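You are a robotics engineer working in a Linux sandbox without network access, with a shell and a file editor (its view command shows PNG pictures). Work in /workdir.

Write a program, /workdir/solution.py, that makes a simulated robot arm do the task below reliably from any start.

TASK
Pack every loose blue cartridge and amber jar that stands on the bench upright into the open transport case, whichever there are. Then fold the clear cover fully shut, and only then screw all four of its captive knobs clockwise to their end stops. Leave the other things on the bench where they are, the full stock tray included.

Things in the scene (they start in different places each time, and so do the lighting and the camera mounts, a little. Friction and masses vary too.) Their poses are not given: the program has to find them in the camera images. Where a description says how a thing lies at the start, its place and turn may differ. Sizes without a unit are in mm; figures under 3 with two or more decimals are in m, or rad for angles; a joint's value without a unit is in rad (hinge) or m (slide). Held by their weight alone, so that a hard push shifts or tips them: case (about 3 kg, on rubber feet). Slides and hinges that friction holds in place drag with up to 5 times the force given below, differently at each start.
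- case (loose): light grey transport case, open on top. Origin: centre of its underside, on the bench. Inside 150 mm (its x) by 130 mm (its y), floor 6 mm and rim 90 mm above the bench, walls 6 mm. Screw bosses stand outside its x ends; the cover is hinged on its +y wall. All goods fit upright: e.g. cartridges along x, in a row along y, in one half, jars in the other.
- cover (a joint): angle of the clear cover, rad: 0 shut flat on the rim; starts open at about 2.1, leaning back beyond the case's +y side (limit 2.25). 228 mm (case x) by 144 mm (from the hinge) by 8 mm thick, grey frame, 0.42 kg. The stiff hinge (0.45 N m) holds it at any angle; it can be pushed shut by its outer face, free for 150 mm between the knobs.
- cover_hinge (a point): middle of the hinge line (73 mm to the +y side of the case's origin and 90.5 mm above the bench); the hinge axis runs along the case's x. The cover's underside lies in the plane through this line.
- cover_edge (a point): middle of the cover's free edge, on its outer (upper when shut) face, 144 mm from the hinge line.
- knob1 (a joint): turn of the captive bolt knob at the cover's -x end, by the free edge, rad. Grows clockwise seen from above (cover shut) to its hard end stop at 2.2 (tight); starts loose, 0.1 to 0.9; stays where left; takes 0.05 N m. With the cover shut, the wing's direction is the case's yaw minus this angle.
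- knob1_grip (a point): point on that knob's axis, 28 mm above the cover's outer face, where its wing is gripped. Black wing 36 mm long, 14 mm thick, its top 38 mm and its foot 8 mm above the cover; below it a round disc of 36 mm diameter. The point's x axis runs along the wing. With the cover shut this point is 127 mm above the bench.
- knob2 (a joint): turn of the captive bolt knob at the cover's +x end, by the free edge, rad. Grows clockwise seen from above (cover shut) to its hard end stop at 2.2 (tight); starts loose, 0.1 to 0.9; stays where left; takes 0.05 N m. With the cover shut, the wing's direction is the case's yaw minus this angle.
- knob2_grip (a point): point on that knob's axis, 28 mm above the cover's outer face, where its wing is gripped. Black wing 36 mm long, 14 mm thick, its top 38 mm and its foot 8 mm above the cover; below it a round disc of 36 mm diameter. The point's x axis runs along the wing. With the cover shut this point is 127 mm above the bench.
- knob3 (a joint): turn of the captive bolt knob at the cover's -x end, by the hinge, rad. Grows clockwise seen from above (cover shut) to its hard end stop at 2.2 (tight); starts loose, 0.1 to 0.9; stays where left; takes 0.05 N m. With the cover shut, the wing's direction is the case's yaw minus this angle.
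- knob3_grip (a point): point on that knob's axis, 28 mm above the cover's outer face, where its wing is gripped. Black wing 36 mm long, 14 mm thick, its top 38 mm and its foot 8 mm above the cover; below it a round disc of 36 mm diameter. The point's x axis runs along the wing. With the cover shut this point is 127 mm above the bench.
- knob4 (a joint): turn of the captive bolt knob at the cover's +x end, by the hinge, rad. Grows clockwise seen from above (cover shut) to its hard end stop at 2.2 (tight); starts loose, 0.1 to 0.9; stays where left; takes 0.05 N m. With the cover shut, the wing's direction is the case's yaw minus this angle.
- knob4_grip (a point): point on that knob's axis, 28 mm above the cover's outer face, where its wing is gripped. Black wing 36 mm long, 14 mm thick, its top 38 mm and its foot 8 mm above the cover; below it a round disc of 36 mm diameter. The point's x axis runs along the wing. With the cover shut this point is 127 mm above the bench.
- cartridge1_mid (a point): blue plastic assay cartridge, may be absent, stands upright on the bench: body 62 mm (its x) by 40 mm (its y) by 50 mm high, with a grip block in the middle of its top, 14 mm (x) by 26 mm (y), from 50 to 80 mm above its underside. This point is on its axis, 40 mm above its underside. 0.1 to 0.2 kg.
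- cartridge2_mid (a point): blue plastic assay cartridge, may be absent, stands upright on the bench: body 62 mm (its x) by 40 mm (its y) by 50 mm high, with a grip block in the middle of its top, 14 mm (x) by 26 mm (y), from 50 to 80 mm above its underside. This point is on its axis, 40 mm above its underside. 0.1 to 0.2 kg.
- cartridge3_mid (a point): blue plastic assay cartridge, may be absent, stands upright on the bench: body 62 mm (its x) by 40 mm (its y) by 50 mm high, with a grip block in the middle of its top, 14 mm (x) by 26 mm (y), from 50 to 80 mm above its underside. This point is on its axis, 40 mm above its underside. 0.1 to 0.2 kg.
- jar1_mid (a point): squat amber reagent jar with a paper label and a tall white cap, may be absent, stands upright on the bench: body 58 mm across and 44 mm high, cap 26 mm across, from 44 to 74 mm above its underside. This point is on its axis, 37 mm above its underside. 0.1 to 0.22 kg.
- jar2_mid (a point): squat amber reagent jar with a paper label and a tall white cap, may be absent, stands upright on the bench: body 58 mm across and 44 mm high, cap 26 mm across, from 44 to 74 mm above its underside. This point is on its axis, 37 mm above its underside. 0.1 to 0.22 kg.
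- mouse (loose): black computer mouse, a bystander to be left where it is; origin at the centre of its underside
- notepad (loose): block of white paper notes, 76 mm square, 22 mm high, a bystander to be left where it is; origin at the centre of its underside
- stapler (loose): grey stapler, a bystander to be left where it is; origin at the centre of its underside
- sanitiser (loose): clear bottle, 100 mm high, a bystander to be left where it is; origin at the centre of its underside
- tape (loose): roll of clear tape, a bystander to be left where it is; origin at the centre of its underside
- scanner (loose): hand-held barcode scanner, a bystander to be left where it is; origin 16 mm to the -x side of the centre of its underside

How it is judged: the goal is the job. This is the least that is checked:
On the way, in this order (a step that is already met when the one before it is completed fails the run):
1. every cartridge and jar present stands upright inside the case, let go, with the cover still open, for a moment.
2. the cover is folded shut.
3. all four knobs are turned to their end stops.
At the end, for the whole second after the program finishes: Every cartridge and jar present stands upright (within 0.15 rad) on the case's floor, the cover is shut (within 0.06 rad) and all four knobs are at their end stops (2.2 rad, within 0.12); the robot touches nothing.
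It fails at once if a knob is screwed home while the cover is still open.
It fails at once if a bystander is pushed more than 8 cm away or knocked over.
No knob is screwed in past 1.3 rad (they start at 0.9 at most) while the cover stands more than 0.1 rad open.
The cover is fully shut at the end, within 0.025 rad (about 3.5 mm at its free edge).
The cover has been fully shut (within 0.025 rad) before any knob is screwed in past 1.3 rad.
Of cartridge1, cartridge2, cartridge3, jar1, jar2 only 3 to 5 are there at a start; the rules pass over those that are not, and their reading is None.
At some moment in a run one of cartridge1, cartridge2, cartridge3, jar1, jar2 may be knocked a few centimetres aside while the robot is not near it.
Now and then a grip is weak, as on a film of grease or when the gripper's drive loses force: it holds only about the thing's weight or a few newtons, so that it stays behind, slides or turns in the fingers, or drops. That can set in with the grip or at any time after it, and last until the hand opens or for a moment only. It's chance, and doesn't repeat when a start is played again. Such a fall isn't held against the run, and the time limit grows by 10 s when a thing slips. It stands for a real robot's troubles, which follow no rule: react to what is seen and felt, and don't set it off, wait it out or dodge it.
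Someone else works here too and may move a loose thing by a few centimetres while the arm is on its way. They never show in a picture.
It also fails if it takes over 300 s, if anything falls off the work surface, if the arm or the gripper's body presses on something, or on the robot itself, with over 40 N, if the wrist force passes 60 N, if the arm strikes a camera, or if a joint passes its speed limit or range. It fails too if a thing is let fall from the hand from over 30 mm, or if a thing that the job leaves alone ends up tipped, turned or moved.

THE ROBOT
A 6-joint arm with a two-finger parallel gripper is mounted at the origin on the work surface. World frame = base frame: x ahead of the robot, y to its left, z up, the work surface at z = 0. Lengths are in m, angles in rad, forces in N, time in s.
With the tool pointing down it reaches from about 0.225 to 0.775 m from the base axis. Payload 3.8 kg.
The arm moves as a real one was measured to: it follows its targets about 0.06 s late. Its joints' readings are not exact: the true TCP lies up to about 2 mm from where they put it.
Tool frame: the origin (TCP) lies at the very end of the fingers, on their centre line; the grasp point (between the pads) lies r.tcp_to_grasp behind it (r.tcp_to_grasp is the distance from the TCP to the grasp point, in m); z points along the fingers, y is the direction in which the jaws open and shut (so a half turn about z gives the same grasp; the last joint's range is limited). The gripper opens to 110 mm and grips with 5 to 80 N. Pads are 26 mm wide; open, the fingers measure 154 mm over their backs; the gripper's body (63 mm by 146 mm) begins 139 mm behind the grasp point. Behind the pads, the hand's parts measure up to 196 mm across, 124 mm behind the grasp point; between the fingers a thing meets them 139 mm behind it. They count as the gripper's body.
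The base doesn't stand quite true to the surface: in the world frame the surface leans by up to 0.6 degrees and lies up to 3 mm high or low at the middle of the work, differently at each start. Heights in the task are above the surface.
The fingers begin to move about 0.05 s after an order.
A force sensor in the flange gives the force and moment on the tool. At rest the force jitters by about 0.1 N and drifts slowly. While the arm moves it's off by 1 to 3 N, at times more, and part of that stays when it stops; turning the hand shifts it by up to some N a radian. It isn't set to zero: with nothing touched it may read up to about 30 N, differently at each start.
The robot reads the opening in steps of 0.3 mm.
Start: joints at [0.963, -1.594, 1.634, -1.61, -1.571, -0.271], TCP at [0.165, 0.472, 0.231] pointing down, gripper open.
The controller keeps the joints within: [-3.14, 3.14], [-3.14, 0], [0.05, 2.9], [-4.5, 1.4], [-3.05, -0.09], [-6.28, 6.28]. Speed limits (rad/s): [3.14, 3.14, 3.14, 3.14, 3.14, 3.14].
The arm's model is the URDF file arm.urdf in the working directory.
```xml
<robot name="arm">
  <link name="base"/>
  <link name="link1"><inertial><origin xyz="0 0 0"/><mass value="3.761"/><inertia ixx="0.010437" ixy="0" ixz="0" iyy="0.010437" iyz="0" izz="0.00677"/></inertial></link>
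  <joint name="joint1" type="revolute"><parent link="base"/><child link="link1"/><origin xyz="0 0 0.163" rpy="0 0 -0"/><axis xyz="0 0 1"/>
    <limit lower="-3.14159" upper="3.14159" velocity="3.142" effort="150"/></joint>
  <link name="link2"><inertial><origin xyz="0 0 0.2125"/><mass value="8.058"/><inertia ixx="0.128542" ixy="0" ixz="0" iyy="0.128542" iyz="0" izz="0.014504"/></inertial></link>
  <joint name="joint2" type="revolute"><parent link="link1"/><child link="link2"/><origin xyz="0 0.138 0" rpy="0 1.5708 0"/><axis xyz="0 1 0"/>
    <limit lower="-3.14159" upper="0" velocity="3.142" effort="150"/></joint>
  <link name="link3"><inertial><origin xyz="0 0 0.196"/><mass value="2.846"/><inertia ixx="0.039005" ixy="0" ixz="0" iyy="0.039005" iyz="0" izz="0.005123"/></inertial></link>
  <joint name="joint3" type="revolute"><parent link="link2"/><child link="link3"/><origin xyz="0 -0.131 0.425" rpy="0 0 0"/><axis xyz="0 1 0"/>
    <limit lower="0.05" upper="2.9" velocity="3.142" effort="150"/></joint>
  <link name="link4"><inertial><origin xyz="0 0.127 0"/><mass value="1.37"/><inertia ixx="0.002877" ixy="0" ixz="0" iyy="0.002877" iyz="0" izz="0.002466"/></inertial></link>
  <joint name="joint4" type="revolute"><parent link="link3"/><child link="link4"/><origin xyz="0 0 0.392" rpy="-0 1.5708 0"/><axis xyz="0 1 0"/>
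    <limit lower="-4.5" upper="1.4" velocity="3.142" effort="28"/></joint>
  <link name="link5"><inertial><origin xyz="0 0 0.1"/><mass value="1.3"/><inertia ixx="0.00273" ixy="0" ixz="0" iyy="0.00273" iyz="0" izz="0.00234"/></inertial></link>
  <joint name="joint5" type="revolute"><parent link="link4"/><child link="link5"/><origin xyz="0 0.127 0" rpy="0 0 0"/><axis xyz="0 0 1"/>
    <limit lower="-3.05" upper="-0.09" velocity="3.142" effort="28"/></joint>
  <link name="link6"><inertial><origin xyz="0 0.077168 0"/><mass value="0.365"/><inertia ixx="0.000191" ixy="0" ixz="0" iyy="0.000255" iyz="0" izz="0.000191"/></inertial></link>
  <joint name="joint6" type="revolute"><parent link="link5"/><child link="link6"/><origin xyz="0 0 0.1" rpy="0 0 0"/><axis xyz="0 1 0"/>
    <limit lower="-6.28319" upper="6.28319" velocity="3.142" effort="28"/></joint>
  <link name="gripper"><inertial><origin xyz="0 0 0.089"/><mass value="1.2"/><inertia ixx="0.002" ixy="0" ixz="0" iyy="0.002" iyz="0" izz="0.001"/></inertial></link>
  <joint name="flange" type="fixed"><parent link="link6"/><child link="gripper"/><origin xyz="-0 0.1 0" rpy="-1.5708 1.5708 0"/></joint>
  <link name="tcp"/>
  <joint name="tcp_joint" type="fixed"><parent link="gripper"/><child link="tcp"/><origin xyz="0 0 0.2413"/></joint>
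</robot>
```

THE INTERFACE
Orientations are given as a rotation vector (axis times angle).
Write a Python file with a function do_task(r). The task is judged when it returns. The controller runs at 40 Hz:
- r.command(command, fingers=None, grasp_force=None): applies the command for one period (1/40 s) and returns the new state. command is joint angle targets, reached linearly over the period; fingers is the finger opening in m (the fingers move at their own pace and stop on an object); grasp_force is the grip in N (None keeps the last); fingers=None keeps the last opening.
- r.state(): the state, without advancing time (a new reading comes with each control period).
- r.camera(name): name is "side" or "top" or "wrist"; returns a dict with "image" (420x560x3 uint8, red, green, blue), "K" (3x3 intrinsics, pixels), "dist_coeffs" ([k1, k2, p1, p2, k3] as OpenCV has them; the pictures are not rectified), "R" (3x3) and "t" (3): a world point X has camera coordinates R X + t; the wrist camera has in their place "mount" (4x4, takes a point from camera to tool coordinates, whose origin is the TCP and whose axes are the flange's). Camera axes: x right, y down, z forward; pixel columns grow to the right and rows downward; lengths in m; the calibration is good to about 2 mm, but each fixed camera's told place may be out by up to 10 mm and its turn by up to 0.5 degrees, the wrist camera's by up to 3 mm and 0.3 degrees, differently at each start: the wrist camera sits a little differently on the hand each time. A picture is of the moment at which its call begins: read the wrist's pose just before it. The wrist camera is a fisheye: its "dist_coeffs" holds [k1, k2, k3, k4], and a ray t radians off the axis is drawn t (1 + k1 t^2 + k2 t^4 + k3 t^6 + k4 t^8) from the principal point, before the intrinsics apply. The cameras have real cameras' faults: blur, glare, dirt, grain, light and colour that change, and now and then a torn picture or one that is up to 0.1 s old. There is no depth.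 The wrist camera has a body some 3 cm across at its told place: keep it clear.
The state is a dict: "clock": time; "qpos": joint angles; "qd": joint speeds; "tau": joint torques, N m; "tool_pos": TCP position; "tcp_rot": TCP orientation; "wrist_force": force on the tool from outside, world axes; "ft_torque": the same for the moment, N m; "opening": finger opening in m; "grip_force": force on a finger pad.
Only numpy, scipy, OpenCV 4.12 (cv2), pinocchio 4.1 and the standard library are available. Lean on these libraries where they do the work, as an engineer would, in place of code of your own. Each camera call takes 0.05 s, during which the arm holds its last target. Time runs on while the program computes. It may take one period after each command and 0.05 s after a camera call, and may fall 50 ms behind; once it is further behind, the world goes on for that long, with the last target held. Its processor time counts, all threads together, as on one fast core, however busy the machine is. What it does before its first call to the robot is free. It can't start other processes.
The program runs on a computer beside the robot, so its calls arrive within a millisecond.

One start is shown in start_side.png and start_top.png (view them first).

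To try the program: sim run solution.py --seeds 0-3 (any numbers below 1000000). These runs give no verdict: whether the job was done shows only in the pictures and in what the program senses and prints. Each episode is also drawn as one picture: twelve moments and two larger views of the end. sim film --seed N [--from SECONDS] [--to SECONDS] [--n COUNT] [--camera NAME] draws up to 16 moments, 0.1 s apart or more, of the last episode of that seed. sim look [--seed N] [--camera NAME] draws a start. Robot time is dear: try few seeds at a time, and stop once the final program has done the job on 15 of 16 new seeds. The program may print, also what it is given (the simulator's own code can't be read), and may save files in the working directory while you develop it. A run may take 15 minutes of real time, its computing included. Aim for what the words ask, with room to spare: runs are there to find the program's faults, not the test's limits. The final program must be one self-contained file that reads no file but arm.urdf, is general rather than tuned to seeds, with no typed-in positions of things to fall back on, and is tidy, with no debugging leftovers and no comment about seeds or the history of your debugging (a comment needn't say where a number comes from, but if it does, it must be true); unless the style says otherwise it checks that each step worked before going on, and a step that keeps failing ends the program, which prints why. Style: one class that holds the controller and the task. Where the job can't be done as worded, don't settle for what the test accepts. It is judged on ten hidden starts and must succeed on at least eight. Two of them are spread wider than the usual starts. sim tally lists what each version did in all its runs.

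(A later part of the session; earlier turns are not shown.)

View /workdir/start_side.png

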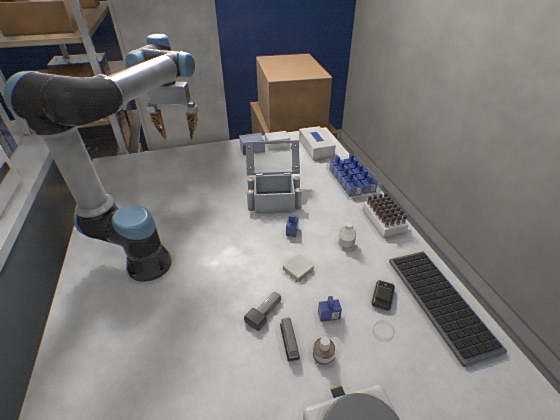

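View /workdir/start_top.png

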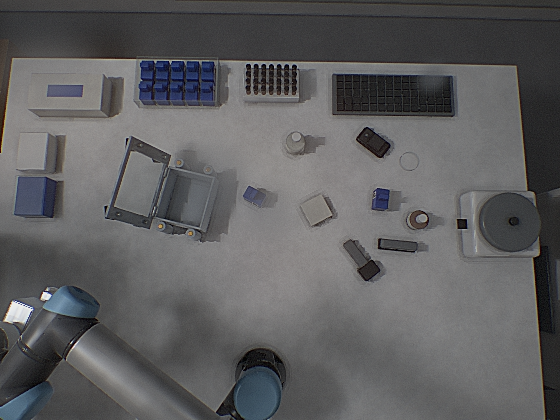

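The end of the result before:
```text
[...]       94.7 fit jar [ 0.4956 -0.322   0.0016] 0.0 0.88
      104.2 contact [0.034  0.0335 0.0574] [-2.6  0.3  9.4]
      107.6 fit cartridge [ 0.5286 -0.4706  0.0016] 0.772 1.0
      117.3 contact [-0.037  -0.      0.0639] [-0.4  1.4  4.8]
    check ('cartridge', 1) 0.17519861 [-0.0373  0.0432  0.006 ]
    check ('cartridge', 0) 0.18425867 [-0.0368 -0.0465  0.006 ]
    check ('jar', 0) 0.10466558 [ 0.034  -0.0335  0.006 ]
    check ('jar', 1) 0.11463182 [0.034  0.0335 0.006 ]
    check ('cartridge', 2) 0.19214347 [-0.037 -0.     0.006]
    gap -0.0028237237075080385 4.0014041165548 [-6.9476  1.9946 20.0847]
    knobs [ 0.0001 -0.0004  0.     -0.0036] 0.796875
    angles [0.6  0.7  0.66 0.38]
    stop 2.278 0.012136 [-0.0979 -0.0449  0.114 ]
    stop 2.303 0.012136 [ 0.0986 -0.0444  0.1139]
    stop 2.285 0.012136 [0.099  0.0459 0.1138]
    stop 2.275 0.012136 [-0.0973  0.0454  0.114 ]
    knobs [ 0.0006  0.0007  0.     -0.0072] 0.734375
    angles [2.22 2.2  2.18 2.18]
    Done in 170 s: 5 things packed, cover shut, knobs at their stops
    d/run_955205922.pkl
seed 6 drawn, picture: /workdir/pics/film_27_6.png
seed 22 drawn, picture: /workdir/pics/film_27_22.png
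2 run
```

```bash
cd /workdir; rm d/run_*; cat > inj2_tail.py <<'E'
import os
_st=Dev.step; _pk=Dev.pick; rng=np.random.default_rng(); plan={'t':None,'n':0}
def pick(s,kind,*a):
    _pk(s,kind,*a); plan['n']+=1
    plan['t']=s.state['clock']+rng.uniform(*WINDOW) if plan['n']%2 else None
def step(s,p):
    if s.held and plan['t'] and s.state['clock']>plan['t']:
        plan['t']=None; plan['k']=4; print('DROP',s.held,round(s.state['clock'],1),s.to_case(s.pose[:3]),'v',round(np.linalg.norm(p[:3]-s.pose[:3])*40,2))
    if plan.get('k'):
        plan['k']-=1; s.fingers=NECK[s.held]+.002 if plan['k'] else 0.
    _st(s,p)
Dev.pick=pick;Dev.step=step;Dev.shut_cover=Dev.tighten_knobs=lambda s:None
CasePacker.note=lambda s,a,b:print(round(s.state['clock'],1),a,b)
E
(cat dev.py; echo "WINDOW=(0.2,3.5)"; cat inj2_tail.py) > inj2.py; sim run inj2.py --seeds 22,6,1,2
```

```text
seed 22: ran (90.46 s, 0.86 s of it while the program computed)
  peaks (forces smoothed over 0.04 s; joint_speed as a share of its limit): {'wrist_N': 20.86, 'joint_speed': 0.73}
  printed:
      10.2 contact [0.     0.     0.0052] [-1.4 -0.3  8.2]
    10.8 calibrate None [ 0.4574  0.2093 -0.0027  0.0831] [ 0.0003 -0.0012 -0.     -0.0001  0.0002 -0.0002]
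      12.0 fit jar [ 0.6508 -0.0567 -0.0027] 0.0 1.0
    DROP jar 18.9 [ 0.034  -0.0265  0.094 ] v 0.05
    19.1 jar it slipped from the fingers
      21.0 fit jar [0.4937 0.1851 0.0033] 0.0 1.0
      24.2 fit cartridge [ 0.5645 -0.1362 -0.0027] 0.697 1.0
      33.3 contact [-0.037  -0.0435  0.0628] [-3.   2.2 11.6]
      35.9 fit cartridge [ 0.6203 -0.2152 -0.0027] 2.153 1.0
    DROP cartridge 40.9 [-0.0262  0.0101  0.175 ] v 0.19
      43.9 contact [-0.035   0.0355  0.0838] [-9.9  0.  30.5]
      45.3 contact [-0.037   0.0435  0.0834] [-2.8 -0.6 14.6]
      48.3 fit cartridge [ 0.6282 -0.3299 -0.0027] 2.82 1.0
      57.9 contact [-0.037   0.      0.0621] [-3.3 -0.5 13.8]
      60.8 fit jar [ 0.5193 -0.3578 -0.0027] 0.0 1.0
    DROP jar 65.5 [ 0.024  -0.3009  0.169 ] v 0.52
      69.3 contact [0.034  0.0335 0.0766] [-5.8 -1.4 23.1]
      70.3 contact [0.034  0.0335 0.0761] [-4.4 -0.8 13.6]
    check ('jar', 0) 0.09404663 [ 0.0342 -0.0272  0.006 ]
    check ('cartridge', 0) 0.36377972 [-0.037  -0.0435  0.006 ]
    check ('cartridge', 1) 0.3131028 [-0.037   0.0435  0.006 ]
    check ('cartridge', 2) 0.3734552 [-0.034  -0.0002  0.006 ]
    check ('jar', 1) 0.08297383 [0.034  0.0335 0.006 ]
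    Done in 89 s: 5 things packed, cover shut, knobs at their stops
    d/run_1071103948.pkl
seed 6: ran (92.92 s, 0.68 s of it while the program computed)
  peaks (forces smoothed over 0.04 s; joint_speed as a share of its limit): {'wrist_N': 20.7, 'joint_speed': 0.69}; upsets: ['cartridge1 knocked at 21.8 s']
  printed:
      10.6 contact [0.     0.     0.0049] [-2.6  0.1  8.1]
    11.2 calibrate None [ 0.5494  0.1521  0.0016 -0.0569] [ 0.0012 -0.0006  0.0021  0.0017 -0.0026 -0.0001]
      12.2 fit cartridge [ 0.554  -0.0416  0.0016] 2.362 0.98
    DROP cartridge 16.5 [-0.035  -0.0355  0.175 ] v 0.0
    16.9 cartridge it slipped from the fingers
      18.5 fit cartridge [0.522  0.1239 0.0076] 0.104 0.98
      26.7 contact [-0.037  -0.0435  0.0625] [ 0.7 -0.1  4. ]
      28.5 fit jar [ 0.6773 -0.008   0.0016] 0.0 0.94
    DROP jar 33.4 [ 0.034  -0.0265  0.169 ] v 0.0
      35.6 contact [ 0.034  -0.0265  0.069 ] [-5.5 -0.2 23.9]
      37.0 contact [ 0.034  -0.0335  0.0692] [-3.1 -0.   8.8]
      39.7 fit cartridge [ 0.5265 -0.1489  0.0016] 1.159 0.96
      40.6 fit cartridge [ 0.5271 -0.1483  0.0016] 1.153 1.0
      50.1 contact [-0.037   0.0435  0.0639] [-0.5  2.2  8.6]
      52.8 fit jar [ 0.4958 -0.3222  0.0016] 0.0 0.94
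    55.9 jar the grip is weak
      57.6 contact [-0.025  -0.4769  0.0429] [-1.2 -0.8  6.1]
      60.0 fit jar [ 0.4848 -0.3209  0.0016] 0.0 0.9
    DROP jar 66.7 [0.034  0.0305 0.1477] v 0.05
      68.4 contact [0.034  0.0305 0.0693] [-8.3 -0.5 30.7]
      69.5 contact [0.034  0.0335 0.0701] [-2.3  0.   8.6]
      72.8 fit cartridge [ 0.5286 -0.4706  0.0016] 0.772 1.0
      82.5 contact [-0.037   0.      0.0639] [-1.3  2.2  9.8]
    check ('cartridge', 0) 0.17186092 [-0.0368 -0.0465  0.006 ]
    check ('jar', 0) 0.09741652 [ 0.034  -0.0335  0.006 ]
    check ('cartridge', 1) 0.18019816 [-0.037   0.0435  0.006 ]
    check ('jar', 1) 0.11201041 [0.034  0.0335 0.006 ]
    check ('cartridge', 2) 0.18143909 [-0.037  0.     0.006]
    Done in 91 s: 5 things packed, cover shut, knobs at their stops
    d/run_1084684324.pkl
seed 1: ran (147.5 s, 1.02 s of it while the program computed)
  peaks (forces smoothed over 0.04 s; joint_speed as a share of its limit): {'wrist_N': 26.12, 'joint_speed': 0.74}; upsets: ['jar1 knocked at 44.2 s']
  printed:
      10.1 contact [0.     0.     0.0055] [-2.  -0.9  7.9]
    10.7 calibrate None [ 0.4806  0.2857 -0.001   0.2306] [-0.     -0.0032  0.0003  0.0019 -0.0015 -0.0004]
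      12.5 fit jar [ 0.6922 -0.1882 -0.001 ] 0.0 1.0
      13.1 fit jar [ 0.6924 -0.1885 -0.001 ] 0.0 1.0
    DROP jar 20.2 [ 0.034  -0.0265  0.1202] v 0.05
    20.4 jar it slipped from the fingers
      24.5 fit jar [0.4914 0.2594 0.005 ] 0.0 1.0
      35.3 contact [ 0.034  -0.0335  0.0564] [0.4 0.8 8.9]
      39.6 fit jar [0.3953 0.3343 0.005 ] 0.0 0.25
      42.8 fit cartridge [ 0.527  -0.2817 -0.001 ] 0.397 1.0
      43.6 fit cartridge [ 0.527  -0.2818 -0.001 ] 0.399 1.0
    46.7 cartridge the grip is weak
      48.3 contact [-0.0846 -0.5632  0.0493] [-0.9 -0.3  7. ]
      50.8 fit cartridge [ 0.5222 -0.2835 -0.001 ] 0.395 1.0
    DROP cartridge 57.4 [-0.035  -0.0355  0.1562] v 0.05
      59.0 contact [-0.035  -0.0355  0.0793] [-9.4 -2.1 37.3]
      60.4 contact [-0.037  -0.0435  0.0801] [-3.  -1.2 12.4]
      63.3 fit cartridge [ 0.5544 -0.3774 -0.001 ] 0.383 1.0
      64.1 fit cartridge [ 0.5545 -0.3778 -0.001 ] 0.38 1.0
      71.8 contact [-0.035   0.0355  0.1364] [-3.5 -0.2 16.3]
    71.8 cartridge its slot is blocked
      77.6 contact [-0.0787 -0.6635  0.0566] [-1.1  2.4 11. ]
      82.8 fit jar [0.4799 0.3184 0.005 ] 0.0 1.0
      86.1 fit jar [0.4791 0.3192 0.005 ] 0.0 1.0
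      87.0 fit cartridge [0.4531 0.2354 0.005 ] 0.227 0.94
    DROP jar 93.4 [ 0.0338 -0.0262  0.169 ] v 0.0
      96.9 contact [ 0.034  -0.0286  0.066 ] [-2.5  2.9  6.6]
      97.2 contact [ 0.034  -0.0286  0.0662] [-1.3  2.2  7.7]
      100.3 fit jar [ 0.4568 -0.3869 -0.001 ] 0.0 1.0
      101.0 fit jar [ 0.4569 -0.3873 -0.001 ] 0.0 1.0
      111.3 contact [0.034  0.0335 0.0563] [-2.3 -0.   8.9]
      114.7 fit cartridge [ 0.5542 -0.3779 -0.001 ] 0.379 1.0
    DROP cartridge 119.0 [-0.0718 -0.5522  0.175 ] v 0.37
      123.4 contact [-0.035   0.0355  0.0826] [-5.9 -0.6 19.5]
      124.8 contact [-0.037   0.0435  0.0825] [-2.9 -0.3  9.8]
    check ('cartridge', 0) 0.26915112 [-0.0352 -0.0439  0.006 ]
    check ('jar', 0) 0.1309706 [ 0.0347 -0.0257  0.006 ]
    check ('jar', 1) 0.12278633 [0.034  0.0335 0.006 ]
    check ('cartridge', 1) 0.22497012 [-0.0348  0.0399  0.006 ]
    Done in 146 s: 4 things packed, cover shut, knobs at their stops
    d/run_1141863868.pkl
seed 2: stopped at 300.01 s: out of time (300.01 s, 0.35 s of it while the program computed)
  peaks (forces smoothed over 0.04 s; joint_speed as a share of its limit): {'wrist_N': 7.01, 'joint_speed': 0.73}; upsets: ['cartridge1 was moved 19 mm at 12.7 s']
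  printed:
      10.8 contact [0.     0.     0.0061] [-1.1  0.3  6.7]
    11.4 calibrate None [ 0.5404  0.0358 -0.0005 -0.2029] [-0.0011 -0.001  -0.0003 -0.0003 -0.0009 -0.0001]
      12.2 fit cartridge [ 0.5381 -0.1174 -0.0005] 0.116 1.0
    DROP cartridge 19.2 [-0.035  -0.0355  0.072 ] v 0.0
      20.2 contact [-0.037  -0.0435  0.0709] [2.5 0.8 8.5]
      22.9 fit cartridge [ 0.4348 -0.1093 -0.0005] 1.414 1.0
      32.5 contact [-0.037   0.0435  0.0647] [-2.8 -0.8 11.4]
      34.6 fit cartridge [ 0.5252 -0.2556 -0.0005] 0.62 1.0
    DROP cartridge 41.3 [-0.037  -0.      0.1125] v 0.05
    41.5 cartridge it slipped from the fingers
      45.6 fit cartridge [0.5119 0.0424 0.0055] 2.872 0.98
      55.8 contact [-0.037  -0.      0.0628] [-2.1 -1.6 11.6]
      57.9 fit jar [ 0.6175 -0.2904 -0.0005] 0.0 1.0
    58.8 jar it has been moved
      60.5 fit jar [ 0.6173 -0.2903 -0.0005] 0.0 1.0
    61.4 jar it has been moved
      63.1 fit jar [ 0.6173 -0.2903 -0.0005] 0.0 1.0
    64.0 jar it has been moved
      65.8 fit jar [ 0.6173 -0.2903 -0.0005] 0.0 1.0
    66.7 jar it has been moved
      68.4 fit jar [ 0.6173 -0.2903 -0.0005] 0.0 1.0
    69.3 jar it has been moved
      71.0 fit jar [ 0.6173 -0.2903 -0.0005] 0.0 1.0
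    71.9 jar it has been moved
      73.7 fit jar [ 0.6173 -0.2903 -0.0005] 0.0 1.0
    74.5 jar it has been moved
      76.3 fit jar [ 0.6173 -0.2903 -0.0005] 0.0 1.0
    77.2 jar it has been moved
      78.9 fit jar [ 0.6173 -0.2903 -0.0005] 0.0 1.0
    79.8 jar it has been moved
      81.5 fit jar [ 0.6173 -0.2903 -0.0005] 0.0 1.0
    82.4 jar it has been moved
      84.2 fit jar [ 0.6174 -0.2903 -0.0005] 0.0 1.0
    85.0 jar it has been moved
      86.8 fit jar [ 0.6173 -0.2903 -0.0005] 0.0 1.0
    87.7 jar it has been moved
      89.4 fit jar [ 0.6173 -0.2903 -0.0005] 0.0 1.0
    90.3 jar it has been moved
      92.0 fit jar [ 0.6173 -0.2903 -0.0005] 0.0 1.0
    92.9 jar it has been moved
      94.7 fit jar [ 0.6173 -0.2903 -0.0005] 0.0 1.0
    95.5 jar it has been moved
      97.3 fit jar [ 0.6173 -0.2903 -0.0005] 0.0 1.0
    98.2 jar it has been moved
      99.9 fit jar [ 0.6173 -0.2903 -0.0005] 0.0 1.0
    100.8 jar it has been moved
      102.5 fit jar [ 0.6173 -0.2903 -0.0005] 0.0 1.0
    103.4 jar it has been moved
      105.2 fit jar [ 0.6173 -0.2904 -0.0005] 0.0 1.0
    106.0 jar it has been moved
      107.8 fit jar [ 0.6173 -0.2903 -0.0005] 0.0 1.0
    108.7 jar it has been moved
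      110.4 fit jar [ 0.6173 -0.2903 -0.0005] 0.0 1.0
    111.3 jar it has been moved
      113.0 fit jar [ 0.6173 -0.2903 -0.0005] 0.0 1.0
    113.9 jar it has been moved
      115.7 fit jar [ 0.6173 -0.2903 -0.0005] 0.0 1.0
    116.5 jar it has been moved
      118.3 fit jar [ 0.6173 -0.2903 -0.0005] 0.0 1.0
    119.2 jar it has been moved
      120.9 fit jar [ 0.6173 -0.2903 -0.0005] 0.0 1.0
    121.8 jar it has been moved
      123.5 fit jar [ 0.6174 -0.2903 -0.0005] 0.0 1.0
    124.4 jar it has been moved
      126.2 fit jar [ 0.6173 -0.2903 -0.0005] 0.0 1.0
    127.0 jar it has been moved
      128.8 fit jar [ 0.6173 -0.2903 -0.0005] 0.0 1.0
    129.7 jar it has been moved
      131.4 fit jar [ 0.6174 -0.2903 -0.0005] 0.0 1.0
    132.3 jar it has been moved
      134.0 fit jar [ 0.6173 -0.2903 -0.0005] 0.0 1.0
    134.9 jar it has been moved
      136.7 fit jar [ 0.6173 -0.2903 -0.0005] 0.0 1.0
    137.6 jar it has been moved
      139.3 fit jar [ 0.6173 -0.2903 -0.0005] 0.0 1.0
    140.2 jar it has been moved
      141.9 fit jar [ 0.6173 -0.2903 -0.0005] 0.0 1.0
    142.8 jar it has been moved
      144.5 fit jar [ 0.6173 -0.2903 -0.0005] 0.0 1.0
    145.4 jar it has been moved
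      147.2 fit jar [ 0.6173 -0.2903 -0.0005] 0.0 1.0
    148.1 jar it has been moved
      149.8 fit jar [ 0.6173 -0.2904 -0.0005] 0.0 1.0
    150.7 jar it has been moved
      152.4 fit jar [ 0.6173 -0.2903 -0.0005] 0.0 1.0
    153.3 jar it has been moved
      155.0 fit jar [ 0.6173 -0.2903 -0.0005] 0.0 1.0
    155.9 jar it has been moved
      157.7 fit jar [ 0.6173 -0.2903 -0.0005] 0.0 1.0
    158.6 jar it has been moved
      160.3 fit jar [ 0.6173 -0.2903 -0.0005] 0.0 1.0
    161.2 jar it has been moved
      162.9 fit jar [ 0.6174 -0.2903 -0.0005] 0.0 1.0
    163.8 jar it has been moved
      165.5 fit jar [ 0.6173 -0.2903 -0.0005] 0.0 1.0
    166.4 jar it has been moved
      168.2 fit jar [ 0.6173 -0.2903 -0.0005] 0.0 1.0
    169.1 jar it has been moved
      170.8 fit jar [ 0.6173 -0.2903 -0.0005] 0.0 1.0
    171.7 jar it has been moved
      173.4 fit jar [ 0.6173 -0.2903 -0.0005] 0.0 1.0
    174.3 jar it has been moved
      176.0 fit jar [ 0.6173 -0.2903 -0.0005] 0.0 1.0
    176.9 jar it has been moved
      178.7 fit jar [ 0.6173 -0.2903 -0.0005] 0.0 1.0
    179.6 jar it has been moved
      181.3 fit jar [ 0.6173 -0.2903 -0.0005] 0.0 1.0
    182.2 jar it has been moved
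      183.9 fit jar [ 0.6173 -0.2903 -0.0005] 0.0 1.0
    184.8 jar it has been moved
      186.5 fit jar [ 0.6173 -0.2903 -0.0005] 0.0 1.0
    187.4 jar it has been moved
      189.2 fit jar [ 0.6173 -0.2903 -0.0005] 0.0 1.0
    190.1 jar it has been moved
      191.8 fit jar [ 0.6173 -0.2903 -0.0005] 0.0 1.0
    192.7 jar it has been moved
      194.4 fit jar [ 0.6173 -0.2903 -0.0005] 0.0 1.0
    195.3 jar it has been moved
      197.0 fit jar [ 0.6174 -0.2904 -0.0005] 0.0 1.0
    197.9 jar it has been moved
      199.7 fit jar [ 0.6173 -0.2903 -0.0005] 0.0 1.0
    200.6 jar it has been moved
      202.3 fit jar [ 0.6173 -0.2903 -0.0005] 0.0 1.0
    203.2 jar it has been moved
      204.9 fit jar [ 0.6173 -0.2903 -0.0005] 0.0 1.0
    205.8 jar it has been moved
      207.5 fit jar [ 0.6173 -0.2903 -0.0005] 0.0 1.0
    208.4 jar it has been moved
      210.2 fit jar [ 0.6173 -0.2903 -0.0005] 0.0 1.0
    211.1 jar it has been moved
      212.8 fit jar [ 0.6173 -0.2903 -0.0005] 0.0 1.0
    213.7 jar it has been moved
      215.4 fit jar [ 0.6173 -0.2903 -0.0005] 0.0 1.0
    216.3 jar it has been moved
      218.0 fit jar [ 0.6173 -0.2903 -0.0005] 0.0 1.0
    218.9 jar it has been moved
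      220.7 fit jar [ 0.6173 -0.2903 -0.0005] 0.0 1.0
    221.6 jar it has been moved
      223.3 fit jar [ 0.6173 -0.2903 -0.0005] 0.0 1.0
    224.2 jar it has been moved
      225.9 fit jar [ 0.6173 -0.2903 -0.0005] 0.0 1.0
    226.8 jar it has been moved
      228.5 fit jar [ 0.6174 -0.2903 -0.0005] 0.0 1.0
    229.4 jar it has been moved
      231.2 fit jar [ 0.6173 -0.2903 -0.0005] 0.0 1.0
    232.1 jar it has been moved
      233.8 fit jar [ 0.6173 -0.2903 -0.0005] 0.0 1.0
    234.7 jar it has been moved
      236.4 fit jar [ 0.6173 -0.2904 -0.0005] 0.0 1.0
    237.3 jar it has been moved
      239.0 fit jar [ 0.6173 -0.2903 -0.0005] 0.0 1.0
    239.9 jar it has been moved
      241.7 fit jar [ 0.6173 -0.2903 -0.0005] 0.0 1.0
    242.6 jar it has been moved
      244.3 fit jar [ 0.6174 -0.2903 -0.0005] 0.0 1.0
    245.2 jar it has been moved
      246.9 fit jar [ 0.6173 -0.2903 -0.0005] 0.0 1.0
    247.8 jar it has been moved
      249.5 fit jar [ 0.6173 -0.2903 -0.0005] 0.0 1.0
    250.4 jar it has been moved
      252.2 fit jar [ 0.6173 -0.2903 -0.0005] 0.0 1.0
    253.1 jar it has been moved
      254.8 fit jar [ 0.6173 -0.2903 -0.0005] 0.0 1.0
    255.7 jar it has been moved
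      257.4 fit jar [ 0.6173 -0.2903 -0.0005] 0.0 1.0
    258.3 jar it has been moved
      260.0 fit jar [ 0.6173 -0.2903 -0.0005] 0.0 1.0
    260.9 jar it has been moved
      262.6 fit jar [ 0.6173 -0.2903 -0.0005] 0.0 1.0
    263.6 jar it has been moved
      265.3 fit jar [ 0.6173 -0.2903 -0.0005] 0.0 1.0
    266.2 jar it has been moved
      267.9 fit jar [ 0.6173 -0.2903 -0.0005] 0.0 1.0
    268.8 jar it has been moved
      270.5 fit jar [ 0.6173 -0.2903 -0.0005] 0.0 1.0
    271.4 jar it has been moved
      273.1 fit jar [ 0.6173 -0.2903 -0.0005] 0.0 1.0
    274.1 jar it has been moved
      275.8 fit jar [ 0.6173 -0.2903 -0.0005] 0.0 1.0
    276.7 jar it has been moved
      278.4 fit jar [ 0.6173 -0.2903 -0.0005] 0.0 1.0
    279.3 jar it has been moved
      281.0 fit jar [ 0.6173 -0.2903 -0.0005] 0.0 1.0
    281.9 jar it has been moved
      283.6 fit jar [ 0.6173 -0.2903 -0.0005] 0.0 1.0
    284.6 jar it has been moved
      286.3 fit jar [ 0.6173 -0.2903 -0.0005] 0.0 1.0
    287.2 jar it has been moved
      288.9 fit jar [ 0.6173 -0.2903 -0.0005] 0.0 1.0
    289.8 jar it has been moved
      291.5 fit jar [ 0.6173 -0.2903 -0.0005] 0.0 1.0
    292.4 jar it has been moved
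      294.1 fit jar [ 0.6173 -0.2903 -0.0005] 0.0 1.0
    295.1 jar it has been moved
      296.8 fit jar [ 0.6173 -0.2903 -0.0005] 0.0 1.0
    297.7 jar it has been moved
      299.4 fit jar [ 0.6173 -0.2903 -0.0005] 0.0 1.0
seed 1 drawn, picture: /workdir/pics/film_31_1.png
seed 2 drawn, picture: /workdir/pics/film_31_2.png
seed 6 drawn, picture: /workdir/pics/film_31_6.png
seed 22 drawn, picture: /workdir/pics/film_31_22.png
4 run
```

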